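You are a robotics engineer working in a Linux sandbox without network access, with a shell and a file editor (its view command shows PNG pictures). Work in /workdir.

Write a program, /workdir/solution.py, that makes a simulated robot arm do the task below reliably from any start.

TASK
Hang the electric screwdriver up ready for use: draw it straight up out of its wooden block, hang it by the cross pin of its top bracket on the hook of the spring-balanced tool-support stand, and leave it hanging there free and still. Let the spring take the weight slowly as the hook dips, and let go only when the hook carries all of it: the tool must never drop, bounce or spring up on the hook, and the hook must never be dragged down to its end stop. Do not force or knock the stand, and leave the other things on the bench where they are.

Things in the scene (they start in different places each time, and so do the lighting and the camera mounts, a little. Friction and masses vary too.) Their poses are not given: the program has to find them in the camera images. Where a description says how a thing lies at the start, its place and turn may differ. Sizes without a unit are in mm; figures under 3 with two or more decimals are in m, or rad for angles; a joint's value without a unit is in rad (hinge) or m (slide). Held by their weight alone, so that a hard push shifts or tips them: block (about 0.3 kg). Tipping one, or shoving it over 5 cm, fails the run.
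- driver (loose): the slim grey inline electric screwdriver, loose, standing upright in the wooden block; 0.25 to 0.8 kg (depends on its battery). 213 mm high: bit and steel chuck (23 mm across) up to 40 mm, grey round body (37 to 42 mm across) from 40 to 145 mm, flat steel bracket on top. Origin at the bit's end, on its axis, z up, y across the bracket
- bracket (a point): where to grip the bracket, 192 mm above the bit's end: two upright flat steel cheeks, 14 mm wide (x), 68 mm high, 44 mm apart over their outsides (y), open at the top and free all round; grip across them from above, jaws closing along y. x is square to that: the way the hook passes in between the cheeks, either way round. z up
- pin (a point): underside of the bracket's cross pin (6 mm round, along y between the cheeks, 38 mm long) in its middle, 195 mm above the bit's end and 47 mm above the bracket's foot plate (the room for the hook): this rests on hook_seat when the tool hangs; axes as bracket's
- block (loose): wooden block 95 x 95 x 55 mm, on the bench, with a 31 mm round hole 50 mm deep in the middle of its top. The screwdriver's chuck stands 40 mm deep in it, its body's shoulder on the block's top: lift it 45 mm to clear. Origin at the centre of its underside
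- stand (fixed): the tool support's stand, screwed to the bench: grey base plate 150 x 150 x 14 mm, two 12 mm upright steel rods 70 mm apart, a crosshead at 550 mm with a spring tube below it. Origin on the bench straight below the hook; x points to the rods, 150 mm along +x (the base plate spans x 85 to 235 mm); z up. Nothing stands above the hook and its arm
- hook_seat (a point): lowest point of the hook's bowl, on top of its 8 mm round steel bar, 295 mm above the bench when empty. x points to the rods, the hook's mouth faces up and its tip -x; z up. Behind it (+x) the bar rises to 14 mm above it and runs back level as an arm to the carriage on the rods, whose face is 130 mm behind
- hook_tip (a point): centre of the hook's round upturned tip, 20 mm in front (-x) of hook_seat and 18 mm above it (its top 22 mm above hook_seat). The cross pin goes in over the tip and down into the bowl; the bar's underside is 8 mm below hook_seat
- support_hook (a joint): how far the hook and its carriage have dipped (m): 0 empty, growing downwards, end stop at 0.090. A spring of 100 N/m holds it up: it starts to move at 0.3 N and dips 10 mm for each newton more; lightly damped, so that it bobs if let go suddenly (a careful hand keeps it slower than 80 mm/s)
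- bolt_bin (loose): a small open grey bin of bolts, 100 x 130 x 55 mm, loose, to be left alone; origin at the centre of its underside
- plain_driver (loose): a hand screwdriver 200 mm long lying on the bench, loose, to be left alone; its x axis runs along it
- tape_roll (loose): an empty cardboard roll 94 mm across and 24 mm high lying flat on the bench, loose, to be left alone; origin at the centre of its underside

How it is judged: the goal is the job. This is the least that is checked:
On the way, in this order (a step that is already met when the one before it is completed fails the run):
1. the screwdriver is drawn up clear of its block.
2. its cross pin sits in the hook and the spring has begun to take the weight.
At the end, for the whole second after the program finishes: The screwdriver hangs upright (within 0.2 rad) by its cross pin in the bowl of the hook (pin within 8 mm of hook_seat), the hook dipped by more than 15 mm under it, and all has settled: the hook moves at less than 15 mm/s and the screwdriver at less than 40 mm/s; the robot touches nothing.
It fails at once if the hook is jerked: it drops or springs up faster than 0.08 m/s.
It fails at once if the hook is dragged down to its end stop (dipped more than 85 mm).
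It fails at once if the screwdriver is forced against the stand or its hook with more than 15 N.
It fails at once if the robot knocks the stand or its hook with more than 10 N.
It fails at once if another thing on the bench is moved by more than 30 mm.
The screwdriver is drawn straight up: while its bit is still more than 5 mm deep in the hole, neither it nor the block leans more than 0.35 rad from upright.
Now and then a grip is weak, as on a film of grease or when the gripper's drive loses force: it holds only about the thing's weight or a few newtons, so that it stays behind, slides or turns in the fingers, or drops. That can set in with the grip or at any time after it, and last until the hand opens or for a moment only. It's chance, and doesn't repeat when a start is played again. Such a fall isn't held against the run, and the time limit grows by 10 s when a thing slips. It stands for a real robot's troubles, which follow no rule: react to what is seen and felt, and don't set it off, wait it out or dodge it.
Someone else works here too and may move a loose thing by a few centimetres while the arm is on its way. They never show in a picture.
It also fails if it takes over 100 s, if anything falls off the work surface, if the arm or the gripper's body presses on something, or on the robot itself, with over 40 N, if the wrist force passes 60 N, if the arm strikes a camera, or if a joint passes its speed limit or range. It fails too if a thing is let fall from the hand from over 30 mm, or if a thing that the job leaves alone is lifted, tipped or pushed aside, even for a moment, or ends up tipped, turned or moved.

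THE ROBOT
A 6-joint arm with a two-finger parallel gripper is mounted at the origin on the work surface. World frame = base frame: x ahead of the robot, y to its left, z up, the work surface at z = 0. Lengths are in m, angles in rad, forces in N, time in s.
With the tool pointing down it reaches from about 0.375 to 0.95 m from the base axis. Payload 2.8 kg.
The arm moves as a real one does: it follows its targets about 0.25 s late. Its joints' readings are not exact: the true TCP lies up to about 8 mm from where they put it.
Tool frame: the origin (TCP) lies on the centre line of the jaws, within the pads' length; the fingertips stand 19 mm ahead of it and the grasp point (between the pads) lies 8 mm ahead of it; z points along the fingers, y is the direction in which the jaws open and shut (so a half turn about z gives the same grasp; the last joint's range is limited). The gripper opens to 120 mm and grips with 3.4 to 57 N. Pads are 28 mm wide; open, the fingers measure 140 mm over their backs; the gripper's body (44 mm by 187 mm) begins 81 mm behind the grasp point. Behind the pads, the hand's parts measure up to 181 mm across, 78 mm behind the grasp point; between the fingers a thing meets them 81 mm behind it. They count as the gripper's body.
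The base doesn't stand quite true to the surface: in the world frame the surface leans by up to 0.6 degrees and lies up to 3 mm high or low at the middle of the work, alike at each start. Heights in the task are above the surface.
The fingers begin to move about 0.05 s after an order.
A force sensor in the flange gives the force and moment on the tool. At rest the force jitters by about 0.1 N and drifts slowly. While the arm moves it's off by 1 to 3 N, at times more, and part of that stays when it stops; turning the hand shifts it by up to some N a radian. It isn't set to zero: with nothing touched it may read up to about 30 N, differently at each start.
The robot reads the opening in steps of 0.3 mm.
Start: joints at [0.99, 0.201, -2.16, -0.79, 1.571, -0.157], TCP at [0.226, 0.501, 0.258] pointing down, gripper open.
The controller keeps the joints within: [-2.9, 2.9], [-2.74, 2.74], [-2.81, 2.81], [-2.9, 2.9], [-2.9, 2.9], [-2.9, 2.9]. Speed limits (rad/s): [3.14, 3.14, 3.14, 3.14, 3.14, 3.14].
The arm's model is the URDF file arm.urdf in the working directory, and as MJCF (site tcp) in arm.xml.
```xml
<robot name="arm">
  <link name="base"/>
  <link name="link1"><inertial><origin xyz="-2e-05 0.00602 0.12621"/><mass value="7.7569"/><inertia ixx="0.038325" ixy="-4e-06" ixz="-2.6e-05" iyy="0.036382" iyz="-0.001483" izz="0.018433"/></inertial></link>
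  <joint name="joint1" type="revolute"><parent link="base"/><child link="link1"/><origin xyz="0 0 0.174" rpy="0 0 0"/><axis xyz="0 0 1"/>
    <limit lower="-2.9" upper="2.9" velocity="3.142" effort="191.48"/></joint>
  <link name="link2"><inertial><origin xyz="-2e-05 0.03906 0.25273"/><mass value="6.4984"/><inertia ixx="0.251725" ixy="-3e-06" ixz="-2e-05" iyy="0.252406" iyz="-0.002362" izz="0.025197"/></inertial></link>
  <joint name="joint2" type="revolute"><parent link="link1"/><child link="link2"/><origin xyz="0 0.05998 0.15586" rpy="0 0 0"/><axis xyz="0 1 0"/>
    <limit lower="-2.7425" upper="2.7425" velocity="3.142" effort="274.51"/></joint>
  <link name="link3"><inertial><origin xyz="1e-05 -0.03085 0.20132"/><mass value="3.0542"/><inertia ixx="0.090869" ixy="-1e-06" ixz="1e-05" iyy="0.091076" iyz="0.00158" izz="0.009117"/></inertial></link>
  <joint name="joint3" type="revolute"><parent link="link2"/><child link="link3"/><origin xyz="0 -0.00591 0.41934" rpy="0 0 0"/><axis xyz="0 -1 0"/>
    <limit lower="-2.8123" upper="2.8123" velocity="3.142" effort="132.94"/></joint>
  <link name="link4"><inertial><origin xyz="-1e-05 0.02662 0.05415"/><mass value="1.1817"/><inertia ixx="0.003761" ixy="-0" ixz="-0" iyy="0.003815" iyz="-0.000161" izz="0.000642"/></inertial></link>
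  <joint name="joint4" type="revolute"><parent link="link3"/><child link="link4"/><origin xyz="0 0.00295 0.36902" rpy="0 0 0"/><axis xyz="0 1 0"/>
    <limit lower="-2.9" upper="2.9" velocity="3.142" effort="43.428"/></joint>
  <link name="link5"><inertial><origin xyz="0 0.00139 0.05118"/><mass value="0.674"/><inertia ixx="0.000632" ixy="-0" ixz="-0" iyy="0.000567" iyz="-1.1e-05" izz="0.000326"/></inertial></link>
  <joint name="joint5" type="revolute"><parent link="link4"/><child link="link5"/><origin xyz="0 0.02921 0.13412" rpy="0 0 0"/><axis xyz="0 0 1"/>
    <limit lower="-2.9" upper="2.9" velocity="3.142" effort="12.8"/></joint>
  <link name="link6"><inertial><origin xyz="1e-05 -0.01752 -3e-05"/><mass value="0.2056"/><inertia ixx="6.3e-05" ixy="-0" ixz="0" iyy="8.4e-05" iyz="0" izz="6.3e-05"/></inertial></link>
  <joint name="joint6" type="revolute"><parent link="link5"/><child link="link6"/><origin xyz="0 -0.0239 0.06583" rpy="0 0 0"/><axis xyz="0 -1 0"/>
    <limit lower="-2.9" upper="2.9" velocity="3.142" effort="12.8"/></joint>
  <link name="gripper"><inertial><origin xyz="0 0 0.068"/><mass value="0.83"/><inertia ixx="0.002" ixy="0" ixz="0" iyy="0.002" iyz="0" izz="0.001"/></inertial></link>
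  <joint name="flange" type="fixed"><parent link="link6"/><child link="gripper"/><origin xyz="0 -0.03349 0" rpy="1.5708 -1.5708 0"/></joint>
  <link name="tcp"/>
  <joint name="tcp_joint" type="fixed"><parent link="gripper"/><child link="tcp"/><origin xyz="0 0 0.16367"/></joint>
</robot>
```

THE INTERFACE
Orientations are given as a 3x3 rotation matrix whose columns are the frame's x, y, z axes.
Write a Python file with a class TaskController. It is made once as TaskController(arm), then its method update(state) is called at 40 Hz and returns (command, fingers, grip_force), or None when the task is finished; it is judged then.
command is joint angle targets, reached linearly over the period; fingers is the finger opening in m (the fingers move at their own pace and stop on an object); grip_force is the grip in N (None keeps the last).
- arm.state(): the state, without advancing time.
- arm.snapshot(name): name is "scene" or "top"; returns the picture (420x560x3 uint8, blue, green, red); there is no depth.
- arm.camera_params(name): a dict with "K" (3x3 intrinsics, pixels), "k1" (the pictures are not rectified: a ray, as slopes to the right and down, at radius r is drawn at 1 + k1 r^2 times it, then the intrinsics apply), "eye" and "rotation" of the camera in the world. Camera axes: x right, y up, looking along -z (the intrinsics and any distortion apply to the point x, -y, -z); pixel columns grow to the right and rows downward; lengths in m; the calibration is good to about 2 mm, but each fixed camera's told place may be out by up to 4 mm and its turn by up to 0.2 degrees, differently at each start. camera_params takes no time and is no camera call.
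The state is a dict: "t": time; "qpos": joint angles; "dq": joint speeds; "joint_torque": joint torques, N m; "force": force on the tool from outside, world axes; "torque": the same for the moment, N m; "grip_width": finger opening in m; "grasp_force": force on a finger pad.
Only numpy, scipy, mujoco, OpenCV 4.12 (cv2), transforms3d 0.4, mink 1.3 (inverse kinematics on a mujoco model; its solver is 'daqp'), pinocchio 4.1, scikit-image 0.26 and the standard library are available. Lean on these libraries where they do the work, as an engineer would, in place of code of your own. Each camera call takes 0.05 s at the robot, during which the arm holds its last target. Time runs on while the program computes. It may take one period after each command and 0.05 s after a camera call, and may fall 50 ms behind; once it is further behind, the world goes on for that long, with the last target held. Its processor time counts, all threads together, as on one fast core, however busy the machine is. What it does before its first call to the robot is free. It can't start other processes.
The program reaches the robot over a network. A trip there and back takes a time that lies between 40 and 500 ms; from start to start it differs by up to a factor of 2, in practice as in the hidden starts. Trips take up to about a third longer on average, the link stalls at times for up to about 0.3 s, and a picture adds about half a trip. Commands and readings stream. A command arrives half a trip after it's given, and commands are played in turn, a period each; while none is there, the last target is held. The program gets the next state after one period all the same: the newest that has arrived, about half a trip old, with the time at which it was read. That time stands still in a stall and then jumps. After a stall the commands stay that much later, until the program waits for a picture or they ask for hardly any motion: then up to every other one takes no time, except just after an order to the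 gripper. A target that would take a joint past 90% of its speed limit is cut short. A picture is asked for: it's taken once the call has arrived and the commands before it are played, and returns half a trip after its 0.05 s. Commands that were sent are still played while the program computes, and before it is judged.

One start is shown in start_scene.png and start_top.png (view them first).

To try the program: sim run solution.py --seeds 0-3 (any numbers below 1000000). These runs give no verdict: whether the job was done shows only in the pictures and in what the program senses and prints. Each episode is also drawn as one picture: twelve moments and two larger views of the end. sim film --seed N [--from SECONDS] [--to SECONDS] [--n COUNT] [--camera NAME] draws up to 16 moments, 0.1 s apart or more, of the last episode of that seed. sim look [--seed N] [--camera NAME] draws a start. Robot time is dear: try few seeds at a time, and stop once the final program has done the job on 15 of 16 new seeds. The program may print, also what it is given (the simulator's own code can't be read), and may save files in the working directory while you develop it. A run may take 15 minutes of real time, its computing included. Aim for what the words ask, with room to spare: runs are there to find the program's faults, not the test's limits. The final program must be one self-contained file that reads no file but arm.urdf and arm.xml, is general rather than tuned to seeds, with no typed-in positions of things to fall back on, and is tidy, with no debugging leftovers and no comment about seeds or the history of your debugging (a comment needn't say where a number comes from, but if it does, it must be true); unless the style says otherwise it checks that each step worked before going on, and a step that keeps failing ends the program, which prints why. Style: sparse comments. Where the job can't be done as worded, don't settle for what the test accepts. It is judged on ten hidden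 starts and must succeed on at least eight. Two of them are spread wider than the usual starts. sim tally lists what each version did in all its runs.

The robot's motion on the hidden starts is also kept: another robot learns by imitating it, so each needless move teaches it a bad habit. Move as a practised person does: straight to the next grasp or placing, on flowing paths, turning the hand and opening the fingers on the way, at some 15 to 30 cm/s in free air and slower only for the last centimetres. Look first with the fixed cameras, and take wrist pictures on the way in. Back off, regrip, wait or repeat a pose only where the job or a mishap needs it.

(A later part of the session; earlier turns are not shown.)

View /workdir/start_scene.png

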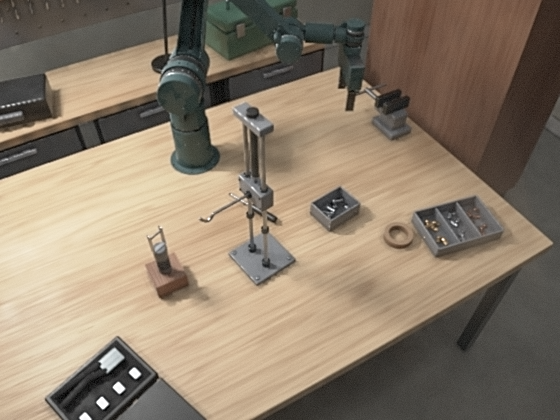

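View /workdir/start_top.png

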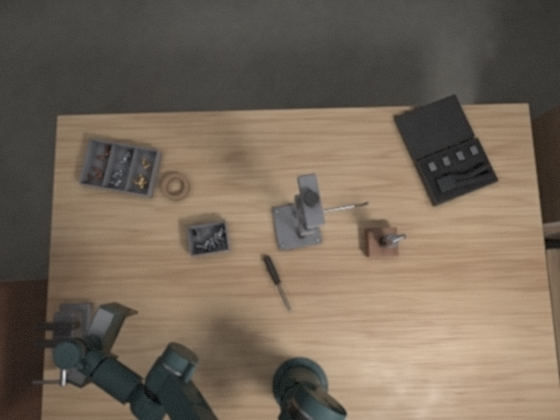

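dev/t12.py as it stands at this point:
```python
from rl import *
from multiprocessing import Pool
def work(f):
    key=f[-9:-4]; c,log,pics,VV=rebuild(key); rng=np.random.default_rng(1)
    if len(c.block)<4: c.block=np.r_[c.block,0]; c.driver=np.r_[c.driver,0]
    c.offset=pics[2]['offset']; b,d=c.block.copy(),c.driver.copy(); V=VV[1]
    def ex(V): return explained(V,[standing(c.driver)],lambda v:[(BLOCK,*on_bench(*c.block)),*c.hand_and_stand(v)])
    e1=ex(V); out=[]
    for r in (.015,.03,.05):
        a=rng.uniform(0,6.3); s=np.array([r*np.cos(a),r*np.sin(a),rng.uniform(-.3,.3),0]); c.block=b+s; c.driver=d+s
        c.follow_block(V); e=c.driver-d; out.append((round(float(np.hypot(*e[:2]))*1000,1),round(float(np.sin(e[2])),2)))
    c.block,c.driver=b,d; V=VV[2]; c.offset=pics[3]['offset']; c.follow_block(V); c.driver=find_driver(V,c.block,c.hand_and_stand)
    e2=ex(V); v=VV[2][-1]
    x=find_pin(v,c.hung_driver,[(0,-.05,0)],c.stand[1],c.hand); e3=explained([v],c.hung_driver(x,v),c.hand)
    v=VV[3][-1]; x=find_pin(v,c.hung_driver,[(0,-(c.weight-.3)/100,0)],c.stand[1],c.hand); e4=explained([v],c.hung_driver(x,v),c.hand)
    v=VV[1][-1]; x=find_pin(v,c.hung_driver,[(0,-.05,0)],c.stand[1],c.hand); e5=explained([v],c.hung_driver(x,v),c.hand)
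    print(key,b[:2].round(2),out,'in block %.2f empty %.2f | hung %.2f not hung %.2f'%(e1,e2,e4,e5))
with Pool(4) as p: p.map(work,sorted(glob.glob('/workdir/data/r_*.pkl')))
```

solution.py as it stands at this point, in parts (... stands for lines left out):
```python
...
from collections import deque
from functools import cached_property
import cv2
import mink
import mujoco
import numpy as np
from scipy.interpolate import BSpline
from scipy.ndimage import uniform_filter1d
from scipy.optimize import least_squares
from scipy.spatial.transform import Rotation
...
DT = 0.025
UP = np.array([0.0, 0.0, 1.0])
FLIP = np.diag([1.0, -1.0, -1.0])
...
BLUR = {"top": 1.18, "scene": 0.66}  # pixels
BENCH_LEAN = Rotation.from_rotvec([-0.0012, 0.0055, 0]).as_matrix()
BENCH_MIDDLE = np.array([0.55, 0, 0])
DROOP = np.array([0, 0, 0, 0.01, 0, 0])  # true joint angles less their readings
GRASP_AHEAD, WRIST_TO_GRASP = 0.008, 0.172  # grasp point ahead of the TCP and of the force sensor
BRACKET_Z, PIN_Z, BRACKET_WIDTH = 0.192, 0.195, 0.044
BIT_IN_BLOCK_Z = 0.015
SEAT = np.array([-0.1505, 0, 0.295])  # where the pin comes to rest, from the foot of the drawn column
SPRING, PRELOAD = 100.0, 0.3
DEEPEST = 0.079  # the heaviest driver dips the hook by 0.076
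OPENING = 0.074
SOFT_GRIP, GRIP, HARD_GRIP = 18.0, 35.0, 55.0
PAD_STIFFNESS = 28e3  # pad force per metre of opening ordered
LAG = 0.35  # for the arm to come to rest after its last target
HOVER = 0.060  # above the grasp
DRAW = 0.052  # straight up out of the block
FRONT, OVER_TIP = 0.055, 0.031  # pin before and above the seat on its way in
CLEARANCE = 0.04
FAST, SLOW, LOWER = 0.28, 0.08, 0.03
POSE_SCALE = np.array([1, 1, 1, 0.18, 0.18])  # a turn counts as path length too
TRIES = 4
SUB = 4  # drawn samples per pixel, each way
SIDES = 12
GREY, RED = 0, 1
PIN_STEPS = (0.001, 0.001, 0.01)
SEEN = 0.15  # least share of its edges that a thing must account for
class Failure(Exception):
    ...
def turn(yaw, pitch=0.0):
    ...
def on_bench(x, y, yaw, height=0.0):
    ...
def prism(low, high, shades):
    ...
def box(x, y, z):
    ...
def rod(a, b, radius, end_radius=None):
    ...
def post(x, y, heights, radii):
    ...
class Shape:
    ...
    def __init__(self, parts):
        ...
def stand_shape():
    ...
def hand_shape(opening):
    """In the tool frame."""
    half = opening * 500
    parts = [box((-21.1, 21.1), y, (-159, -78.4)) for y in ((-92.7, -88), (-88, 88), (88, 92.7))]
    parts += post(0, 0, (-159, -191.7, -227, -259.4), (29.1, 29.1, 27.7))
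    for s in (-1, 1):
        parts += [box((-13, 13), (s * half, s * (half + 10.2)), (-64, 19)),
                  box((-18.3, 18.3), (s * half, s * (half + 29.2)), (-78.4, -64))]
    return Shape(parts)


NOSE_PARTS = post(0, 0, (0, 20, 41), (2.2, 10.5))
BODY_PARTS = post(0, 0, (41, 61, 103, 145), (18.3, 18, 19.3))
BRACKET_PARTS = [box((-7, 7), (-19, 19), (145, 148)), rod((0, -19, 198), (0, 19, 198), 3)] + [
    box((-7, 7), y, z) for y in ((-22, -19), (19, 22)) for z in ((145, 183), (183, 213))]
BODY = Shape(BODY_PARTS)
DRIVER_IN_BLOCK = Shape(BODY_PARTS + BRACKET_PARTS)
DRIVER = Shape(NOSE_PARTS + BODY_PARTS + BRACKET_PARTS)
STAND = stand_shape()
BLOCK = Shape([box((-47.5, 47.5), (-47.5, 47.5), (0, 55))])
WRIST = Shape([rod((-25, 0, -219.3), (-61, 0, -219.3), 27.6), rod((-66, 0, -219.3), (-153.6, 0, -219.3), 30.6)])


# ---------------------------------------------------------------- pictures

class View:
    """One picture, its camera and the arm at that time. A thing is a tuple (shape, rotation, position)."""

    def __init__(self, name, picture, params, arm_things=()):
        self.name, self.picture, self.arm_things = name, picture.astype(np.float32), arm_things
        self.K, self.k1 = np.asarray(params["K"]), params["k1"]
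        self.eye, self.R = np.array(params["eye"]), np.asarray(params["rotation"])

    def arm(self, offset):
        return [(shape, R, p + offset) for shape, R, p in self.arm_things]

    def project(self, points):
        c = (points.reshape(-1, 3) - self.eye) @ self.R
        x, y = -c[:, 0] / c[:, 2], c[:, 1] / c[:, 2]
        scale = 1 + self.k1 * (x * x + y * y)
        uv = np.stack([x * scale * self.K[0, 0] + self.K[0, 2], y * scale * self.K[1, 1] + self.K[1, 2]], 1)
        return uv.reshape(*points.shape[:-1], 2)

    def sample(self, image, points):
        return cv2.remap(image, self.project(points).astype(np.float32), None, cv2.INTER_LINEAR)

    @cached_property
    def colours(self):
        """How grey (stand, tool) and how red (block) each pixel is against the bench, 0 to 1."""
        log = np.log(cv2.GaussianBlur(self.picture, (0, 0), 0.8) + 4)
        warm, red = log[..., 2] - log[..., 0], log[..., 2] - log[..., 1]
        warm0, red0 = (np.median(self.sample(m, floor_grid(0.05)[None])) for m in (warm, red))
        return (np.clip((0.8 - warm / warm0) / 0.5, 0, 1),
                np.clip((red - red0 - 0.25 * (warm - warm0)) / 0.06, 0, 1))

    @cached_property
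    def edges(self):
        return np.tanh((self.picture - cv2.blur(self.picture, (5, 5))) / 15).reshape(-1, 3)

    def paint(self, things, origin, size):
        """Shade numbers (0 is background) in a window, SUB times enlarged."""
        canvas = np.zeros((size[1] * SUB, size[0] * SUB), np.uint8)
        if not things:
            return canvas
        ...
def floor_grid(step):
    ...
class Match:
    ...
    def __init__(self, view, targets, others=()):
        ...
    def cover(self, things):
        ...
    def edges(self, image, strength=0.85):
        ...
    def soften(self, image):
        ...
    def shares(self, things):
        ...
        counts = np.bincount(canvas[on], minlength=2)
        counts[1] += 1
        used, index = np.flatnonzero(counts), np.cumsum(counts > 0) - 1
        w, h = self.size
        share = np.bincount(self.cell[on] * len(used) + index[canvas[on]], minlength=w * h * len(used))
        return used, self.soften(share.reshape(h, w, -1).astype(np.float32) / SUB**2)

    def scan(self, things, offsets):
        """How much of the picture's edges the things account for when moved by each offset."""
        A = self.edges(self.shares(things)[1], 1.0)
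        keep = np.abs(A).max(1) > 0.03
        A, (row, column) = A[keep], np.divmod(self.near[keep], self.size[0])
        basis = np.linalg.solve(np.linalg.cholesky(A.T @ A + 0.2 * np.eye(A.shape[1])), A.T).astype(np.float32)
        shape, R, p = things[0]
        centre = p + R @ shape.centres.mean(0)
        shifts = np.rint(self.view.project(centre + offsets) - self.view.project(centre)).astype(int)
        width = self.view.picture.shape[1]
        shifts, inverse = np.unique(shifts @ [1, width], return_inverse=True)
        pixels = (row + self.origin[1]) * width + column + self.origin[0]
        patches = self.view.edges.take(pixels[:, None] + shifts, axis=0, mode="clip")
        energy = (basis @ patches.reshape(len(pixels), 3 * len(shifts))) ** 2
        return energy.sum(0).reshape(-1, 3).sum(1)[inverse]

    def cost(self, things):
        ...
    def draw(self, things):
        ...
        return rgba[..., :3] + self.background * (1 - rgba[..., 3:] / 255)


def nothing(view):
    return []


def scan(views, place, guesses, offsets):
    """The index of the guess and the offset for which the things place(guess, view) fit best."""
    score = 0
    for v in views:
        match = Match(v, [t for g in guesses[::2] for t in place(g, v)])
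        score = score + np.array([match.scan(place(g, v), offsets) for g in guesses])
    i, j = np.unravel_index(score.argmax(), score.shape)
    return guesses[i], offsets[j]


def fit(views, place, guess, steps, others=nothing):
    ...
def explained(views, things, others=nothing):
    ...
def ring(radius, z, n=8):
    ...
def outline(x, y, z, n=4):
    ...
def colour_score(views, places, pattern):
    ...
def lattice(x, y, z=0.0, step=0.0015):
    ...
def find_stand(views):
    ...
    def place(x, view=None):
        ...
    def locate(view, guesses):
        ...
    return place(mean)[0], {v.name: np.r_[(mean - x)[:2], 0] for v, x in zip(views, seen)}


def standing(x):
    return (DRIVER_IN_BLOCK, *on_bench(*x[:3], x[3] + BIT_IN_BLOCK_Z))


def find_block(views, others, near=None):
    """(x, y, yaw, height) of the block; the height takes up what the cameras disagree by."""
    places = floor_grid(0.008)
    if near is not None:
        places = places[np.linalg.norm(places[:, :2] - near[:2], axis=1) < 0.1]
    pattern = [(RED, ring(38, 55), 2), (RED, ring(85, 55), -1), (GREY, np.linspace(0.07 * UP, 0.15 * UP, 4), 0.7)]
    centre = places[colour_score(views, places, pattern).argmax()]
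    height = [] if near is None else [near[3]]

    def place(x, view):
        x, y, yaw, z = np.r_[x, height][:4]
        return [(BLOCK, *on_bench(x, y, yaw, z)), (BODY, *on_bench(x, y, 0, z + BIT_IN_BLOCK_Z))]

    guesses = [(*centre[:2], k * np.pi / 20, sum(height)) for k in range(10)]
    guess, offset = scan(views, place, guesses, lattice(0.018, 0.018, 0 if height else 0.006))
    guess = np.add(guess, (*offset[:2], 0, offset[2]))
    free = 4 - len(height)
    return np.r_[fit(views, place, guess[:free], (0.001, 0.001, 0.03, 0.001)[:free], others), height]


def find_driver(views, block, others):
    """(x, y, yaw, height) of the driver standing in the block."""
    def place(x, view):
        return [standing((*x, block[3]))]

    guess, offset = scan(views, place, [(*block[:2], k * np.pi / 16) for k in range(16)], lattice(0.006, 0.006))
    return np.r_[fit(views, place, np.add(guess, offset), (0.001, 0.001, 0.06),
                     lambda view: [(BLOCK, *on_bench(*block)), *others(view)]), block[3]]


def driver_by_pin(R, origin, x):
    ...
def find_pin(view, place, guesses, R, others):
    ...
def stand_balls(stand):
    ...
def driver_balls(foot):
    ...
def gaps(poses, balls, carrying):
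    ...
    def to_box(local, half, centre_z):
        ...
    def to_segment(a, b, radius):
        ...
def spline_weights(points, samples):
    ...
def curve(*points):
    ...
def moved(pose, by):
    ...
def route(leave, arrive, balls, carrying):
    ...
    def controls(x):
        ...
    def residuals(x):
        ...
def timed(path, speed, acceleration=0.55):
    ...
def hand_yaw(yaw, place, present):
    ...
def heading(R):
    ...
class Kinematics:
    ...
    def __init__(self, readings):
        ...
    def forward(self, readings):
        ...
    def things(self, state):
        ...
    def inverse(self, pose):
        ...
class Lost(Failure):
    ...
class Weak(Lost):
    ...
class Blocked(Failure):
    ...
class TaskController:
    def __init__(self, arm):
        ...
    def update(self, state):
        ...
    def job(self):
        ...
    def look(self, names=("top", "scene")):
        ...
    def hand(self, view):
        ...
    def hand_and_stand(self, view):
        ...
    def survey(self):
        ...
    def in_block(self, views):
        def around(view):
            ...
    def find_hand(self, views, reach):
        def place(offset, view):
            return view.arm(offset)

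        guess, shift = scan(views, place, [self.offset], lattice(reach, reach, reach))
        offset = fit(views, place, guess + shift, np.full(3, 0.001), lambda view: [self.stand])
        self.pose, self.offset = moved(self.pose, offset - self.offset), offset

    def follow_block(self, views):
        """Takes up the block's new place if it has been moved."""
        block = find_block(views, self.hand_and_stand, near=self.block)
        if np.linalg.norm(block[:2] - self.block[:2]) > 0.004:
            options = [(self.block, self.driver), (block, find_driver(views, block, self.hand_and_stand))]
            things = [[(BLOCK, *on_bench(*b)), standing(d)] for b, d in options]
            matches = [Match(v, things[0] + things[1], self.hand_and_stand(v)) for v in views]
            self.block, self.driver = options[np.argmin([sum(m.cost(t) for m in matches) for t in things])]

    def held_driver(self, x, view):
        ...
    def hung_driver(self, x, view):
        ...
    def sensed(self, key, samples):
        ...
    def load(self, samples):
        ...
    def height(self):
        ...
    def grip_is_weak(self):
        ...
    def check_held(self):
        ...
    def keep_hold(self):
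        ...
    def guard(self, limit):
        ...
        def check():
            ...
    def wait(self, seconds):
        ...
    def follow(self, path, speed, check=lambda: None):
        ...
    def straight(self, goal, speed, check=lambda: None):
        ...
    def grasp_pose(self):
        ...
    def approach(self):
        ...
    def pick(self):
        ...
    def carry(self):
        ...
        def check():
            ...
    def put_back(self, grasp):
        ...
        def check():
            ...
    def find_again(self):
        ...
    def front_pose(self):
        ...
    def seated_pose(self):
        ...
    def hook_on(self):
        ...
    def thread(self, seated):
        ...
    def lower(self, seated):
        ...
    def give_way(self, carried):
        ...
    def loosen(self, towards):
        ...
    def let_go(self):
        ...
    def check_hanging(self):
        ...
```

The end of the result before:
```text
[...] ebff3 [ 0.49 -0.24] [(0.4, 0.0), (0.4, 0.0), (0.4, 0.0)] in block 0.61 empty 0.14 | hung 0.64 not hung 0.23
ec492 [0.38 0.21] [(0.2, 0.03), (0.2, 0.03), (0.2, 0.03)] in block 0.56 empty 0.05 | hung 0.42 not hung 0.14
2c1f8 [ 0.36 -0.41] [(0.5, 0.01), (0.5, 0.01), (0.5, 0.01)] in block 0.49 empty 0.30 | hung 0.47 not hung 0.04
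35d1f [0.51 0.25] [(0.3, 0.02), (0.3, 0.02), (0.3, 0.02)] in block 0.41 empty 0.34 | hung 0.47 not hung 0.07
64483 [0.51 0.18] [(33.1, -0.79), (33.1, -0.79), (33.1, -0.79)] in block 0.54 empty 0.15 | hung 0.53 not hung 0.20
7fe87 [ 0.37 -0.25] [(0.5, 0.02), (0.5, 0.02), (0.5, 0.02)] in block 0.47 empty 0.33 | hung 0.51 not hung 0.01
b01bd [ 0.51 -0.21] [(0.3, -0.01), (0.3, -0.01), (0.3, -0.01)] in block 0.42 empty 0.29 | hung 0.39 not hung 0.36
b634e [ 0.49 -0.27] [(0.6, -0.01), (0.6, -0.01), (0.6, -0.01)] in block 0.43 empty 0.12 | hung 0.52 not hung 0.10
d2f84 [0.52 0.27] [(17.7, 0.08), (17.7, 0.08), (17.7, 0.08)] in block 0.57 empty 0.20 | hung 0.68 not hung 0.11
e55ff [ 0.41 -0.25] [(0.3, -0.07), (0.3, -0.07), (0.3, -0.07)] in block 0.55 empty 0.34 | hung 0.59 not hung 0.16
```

```bash
cd /workdir; python3 - <<'E'
s=open('solution.py').read()
def rep(a,b):
    global s
    assert a in s,a
    s=s.replace(a,b)
rep('''    @cached_property
    def edges(self):
        return np.tanh((self.picture - cv2.blur(self.picture, (5, 5))) / 15).reshape(-1, 3)
''','''    def edges(self, hidden_by):
        """The picture's fine detail, pixel by pixel, blank where the given things are."""
        edges = np.tanh((self.picture - cv2.blur(self.picture, (5, 5))) / 15)
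        if hidden_by:
            hidden = self.paint(hidden_by, 0, self.picture.shape[1::-1])[SUB // 2::SUB, SUB // 2::SUB]
            edges[cv2.dilate(hidden, np.ones((3, 3))) > 0] = 0
        return edges.reshape(-1, 3)
''')
rep("    def scan(self, things, offsets):","    def scan(self, things, offsets, edges):")
rep("self.view.edges.take(","edges.take(")
rep("def scan(views, place, guesses, offsets):","def scan(views, place, guesses, offsets, hidden_by=nothing):")
rep('''        match = Match(v, [t for g in guesses[::2] for t in place(g, v)])
        score = score + np.array([match.scan(place(g, v), offsets) for g in guesses])''','''        match, edges = Match(v, [t for g in guesses[::2] for t in place(g, v)]), v.edges(hidden_by(v))
        score = score + np.array([match.scan(place(g, v), offsets, edges) for g in guesses])''')
a=s.index("def find_block("); b=s.index("def find_driver(")
s=s[:a]+'''def loaded_block(x, view=None):
    return [(BLOCK, *on_bench(*x)), (BODY, *on_bench(*x[:2], 0, x[3] + BIT_IN_BLOCK_Z))]


def find_block(views, others):
    """(x, y, yaw, height) of the block; the height takes up what the cameras disagree by."""
    places = floor_grid(0.008)
    pattern = [(RED, ring(38, 55), 2), (RED, ring(85, 55), -1), (GREY, np.linspace(0.07 * UP, 0.15 * UP, 4), 0.7)]
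    x, y, _ = places[colour_score(views, places, pattern).argmax()]
    guesses = [(x, y, k * np.pi / 20, 0) for k in range(10)]
    guess, (dx, dy, dz) = scan(views, loaded_block, guesses, lattice(0.021, 0.021, 0.006), others)
    return fit(views, loaded_block, np.add(guess, (dx, dy, 0, dz)), (0.001, 0.001, 0.03, 0.001), others)


def find_moved_block(views, block, others):
    """The block within some centimetres of where it was."""
    def place(x, view):
        return loaded_block((*x, block[3]))

    guesses = [block[:3] + (0, 0, k * np.pi / 16) for k in range(-4, 4)]
    guess, offset = scan(views, place, guesses, lattice(0.07, 0.07, step=0.0035), others)
    return np.r_[fit(views, place, guess + offset, (0.001, 0.001, 0.03), others), block[3]]


def driver_seen(view, thing):
    """Whether the grey body shows where the thing has it."""
    _, R, foot = thing
    body = foot + np.linspace((0, 0, 0.06), (0, 0, 0.14), 8) @ R.T
    return view.sample(view.colours[GREY], body[None]).mean()


'''+s[b:]
rep('''        block = find_block(views, self.hand_and_stand, near=self.block)
        if np.linalg.norm(block[:2] - self.block[:2]) > 0.004:
''','''        _, offset = scan(views, self.block_and_driver, [None], lattice(0.06, 0.06, step=0.004), self.hand_and_stand)
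        self.dbg = offset, explained(views, self.block_and_driver(None, None), self.hand_and_stand)
        if offset.any() or self.dbg[1] < 0.25:
            block = find_moved_block(views, self.block, self.hand_and_stand)
''')
rep('''    def follow_block(self''','''    def block_and_driver(self, x, view):
        return [(BLOCK, *on_bench(*self.block)), standing(self.driver)]

    def follow_block(self''')
open('solution.py','w').write(s)
s=open('dev/t12.py').read()
s=s.replace("e1=ex(V); out=[]","e1=driver_seen(V[1],standing(d)); t=time.time(); c.follow_block(V); out=[c.dbg[0].any(),round(float(c.dbg[1]),2),round(time.time()-t,2)]")
s=s.replace("c.follow_block(V); e=c.driver-d; out.append((","t=time.time(); c.follow_block(V); t=time.time()-t; e=c.driver-d; out.append((round(float(c.dbg[1]),2),")
s=s.replace("e2=ex(V)","e2=driver_seen(V[1],standing(c.driver))").replace("e4=explained([v],c.hung_driver(x,v),c.hand)","e4=driver_seen(v,c.hung_driver(x,v)[0])").replace("e5=explained([v],c.hung_driver(x,v),c.hand)","e5=driver_seen(v,c.hung_driver(x,v)[0])").replace("out,'in","out,round(t,2),'in")
open('dev/t12.py','w').write(s)
E
cd dev; OPENBLAS_NUM_THREADS=1 python3 t12.py | sed 's/np.False_/F/;s/np.True_/T/'
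```

```text
42e2c [ 0.32 -0.4 ] [F, 0.56, 0.07, (0.31, 0.3, 0.01), (0.06, 0.3, -0.0), (0.0, 0.2, 0.01)] 0.38 in block 1.00 empty 0.43 | hung 0.99 not hung 0.00
46207 [ 0.43 -0.39] [F, 0.48, 0.04, (0.14, 1.0, 0.1), (-0.03, 0.2, -0.02), (-0.05, 1.0, 0.11)] 0.35 in block 0.45 empty 0.21 | hung 0.43 not hung 0.00
9cef6 [ 0.49 -0.25] [F, 0.55, 0.04, (0.14, 1.0, -0.04), (0.04, 1.1, -0.04), (-0.02, 1.1, -0.04)] 0.4 in block 0.38 empty 0.00 | hung 0.27 not hung 0.24
9e757 [ 0.47 -0.28] [F, 0.53, 0.04, (0.11, 0.3, 0.01), (0.09, 0.4, 0.01), (0.0, 0.4, 0.01)] 0.39 in block 0.54 empty 0.00 | hung 0.83 not hung 0.00
bbfc8 [0.41 0.37] [F, 0.57, 0.04, (0.15, 0.6, 0.01), (0.1, 0.6, 0.01), (-0.01, 0.5, 0.0)] 0.31 in block 1.00 empty 0.00 | hung 0.86 not hung 0.28
c02ee [0.4  0.36] [F, 0.55, 0.03, (0.17, 0.5, 0.01), (0.08, 0.5, 0.01), (0.0, 0.4, 0.01)] 0.3 in block 1.00 empty 0.00 | hung 0.82 not hung 0.00
077d4 [ 0.45 -0.2 ] [F, 0.67, 0.07, (0.28, 0.3, -0.01), (-0.01, 0.3, -0.01), (0.07, 0.3, -0.01)] 0.34 in block 0.82 empty 0.00 | hung 0.76 not hung 0.00
0c222 [0.57 0.25] [F, 0.57, 0.04, (0.11, 0.3, -0.01), (-0.01, 0.2, -0.01), (0.03, 0.3, -0.01)] 0.34 in block 0.56 empty 0.00 | hung 0.54 not hung 0.00
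9673f [0.4  0.31] [F, 0.64, 0.04, (0.11, 0.4, 0.04), (-0.1, 0.5, 0.06), (-0.2, 0.5, 0.04)] 0.31 in block 0.31 empty 0.00 | hung 0.50 not hung 0.08
98fe2 [ 0.41 -0.23] [F, 0.45, 0.04, (0.2, 0.1, -0.01), (0.06, 0.5, -0.03), (0.2, 0.1, -0.0)] 0.34 in block 1.00 empty 0.00 | hung 0.82 not hung 0.00
9fded [ 0.47 -0.33] [F, 0.57, 0.04, (0.27, 0.7, -0.01), (0.06, 0.5, 0.0), (-0.08, 0.4, 0.01)] 0.35 in block 0.99 empty 0.00 | hung 0.85 not hung 0.23
a41fe [ 0.4 -0.2] [F, 0.44, 0.04, (0.13, 0.3, -0.01), (-0.07, 0.4, -0.01), (-0.06, 0.4, -0.02)] 0.3 in block 1.00 empty 1.00 | hung 0.93 not hung 0.00
c20cc [0.5  0.26] [F, 0.57, 0.03, (0.16, 0.3, -0.03), (-0.1, 0.2, -0.03), (-0.12, 0.2, -0.03)] 0.35 in block 0.64 empty 0.00 | hung 0.39 not hung 0.14
c3777 [0.55 0.18] [F, 0.58, 0.04, (0.14, 1.0, 0.09), (0.05, 1.0, 0.09), (-0.05, 1.0, 0.09)] 0.33 in block 0.70 empty 0.00 | hung 0.66 not hung 0.00
2c1f8 [ 0.36 -0.41] [F, 0.55, 0.07, (0.21, 0.7, 0.01), (0.03, 0.7, 0.01), (-0.08, 0.5, 0.01)] 0.34 in block 0.98 empty 0.00 | hung 0.28 not hung 0.00
35d1f [0.51 0.25] [F, 0.56, 0.03, (0.26, 0.4, 0.02), (0.01, 0.4, 0.01), (-0.08, 0.3, 0.01)] 0.31 in block 0.46 empty 0.00 | hung 0.39 not hung 0.01
64483 [0.51 0.18] [F, 0.53, 0.04, (0.14, 0.2, 0.01), (-0.08, 0.2, 0.01), (-0.05, 0.2, -0.0)] 0.34 in block 0.86 empty 0.00 | hung 0.33 not hung 0.44
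7fe87 [ 0.37 -0.25] [F, 0.53, 0.03, (0.22, 1.0, 0.03), (-0.06, 0.4, 0.02), (-0.11, 0.4, 0.02)] 0.34 in block 0.68 empty 0.00 | hung 0.63 not hung 0.54
b01bd [ 0.51 -0.21] [F, 0.58, 0.04, (0.25, 0.1, -0.01), (-0.03, 0.2, 0.0), (0.09, 0.2, -0.0)] 0.3 in block 1.00 empty 0.00 | hung 0.99 not hung 0.00
b634e [ 0.49 -0.27] [F, 0.52, 0.04, (0.24, 0.7, -0.01), (-0.0, 0.6, -0.01), (0.1, 0.6, -0.0)] 0.32 in block 0.98 empty 0.00 | hung 0.80 not hung 0.00
ebff3 [ 0.49 -0.24] [F, 0.67, 0.04, (0.32, 0.4, 0.0), (-0.0, 0.4, 0.0), (0.15, 0.4, 0.0)] 0.37 in block 0.82 empty 0.00 | hung 0.31 not hung 0.00
ec492 [0.38 0.21] [F, 0.62, 0.03, (0.14, 0.3, 0.03), (0.08, 0.2, 0.03), (0.01, 0.2, 0.03)] 0.29 in block 0.99 empty 1.00 | hung 0.96 not hung 0.51
14d9c [0.43 0.26] [F, 0.53, 0.07, (0.18, 0.3, 0.0), (0.13, 0.3, 0.0), (-0.0, 0.2, -0.0)] 0.35 in block 1.00 empty 0.00 | hung 0.75 not hung 0.00
211a8 [0.51 0.29] [F, 0.56, 0.03, (0.22, 0.6, -0.03), (0.13, 0.6, -0.03), (-0.05, 0.7, -0.04)] 0.3 in block 0.60 empty 0.00 | hung 0.14 not hung 0.12
4b336 [0.52 0.36] [F, 0.63, 0.04, (0.19, 0.2, -0.01), (0.0, 0.2, -0.01), (0.25, 0.2, -0.01)] 0.32 in block 0.52 empty 0.00 | hung 0.71 not hung 0.00
63687 [ 0.55 -0.19] [F, 0.39, 0.04, (0.17, 0.6, -0.08), (0.06, 0.7, -0.07), (0.14, 0.6, -0.07)] 0.35 in block 1.00 empty 0.00 | hung 0.79 not hung 0.19
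a598d [0.52 0.33] [F, 0.61, 0.04, (0.09, 0.4, 0.02), (0.0, 0.4, 0.02), (0.18, 0.5, 0.01)] 0.34 in block 0.51 empty 0.00 | hung 0.52 not hung 0.00
aa480 [0.45 0.28] [F, 0.48, 0.04, (0.13, 0.1, -0.0), (0.07, 0.1, -0.0), (-0.05, 0.1, -0.0)] 0.35 in block 0.97 empty 0.00 | hung 0.65 not hung 0.18
d2f84 [0.52 0.27] [F, 0.61, 0.05, (0.17, 0.2, 0.02), (-0.02, 0.3, -0.01), (0.06, 0.2, -0.01)] 0.36 in block 0.55 empty 0.00 | hung 0.36 not hung 0.00
e55ff [ 0.41 -0.25] [F, 0.51, 0.03, (0.15, 0.3, -0.08), (-0.02, 0.3, -0.08), (-0.11, 0.3, -0.07)] 0.33 in block 0.31 empty 0.00 | hung 0.50 not hung 0.29
```

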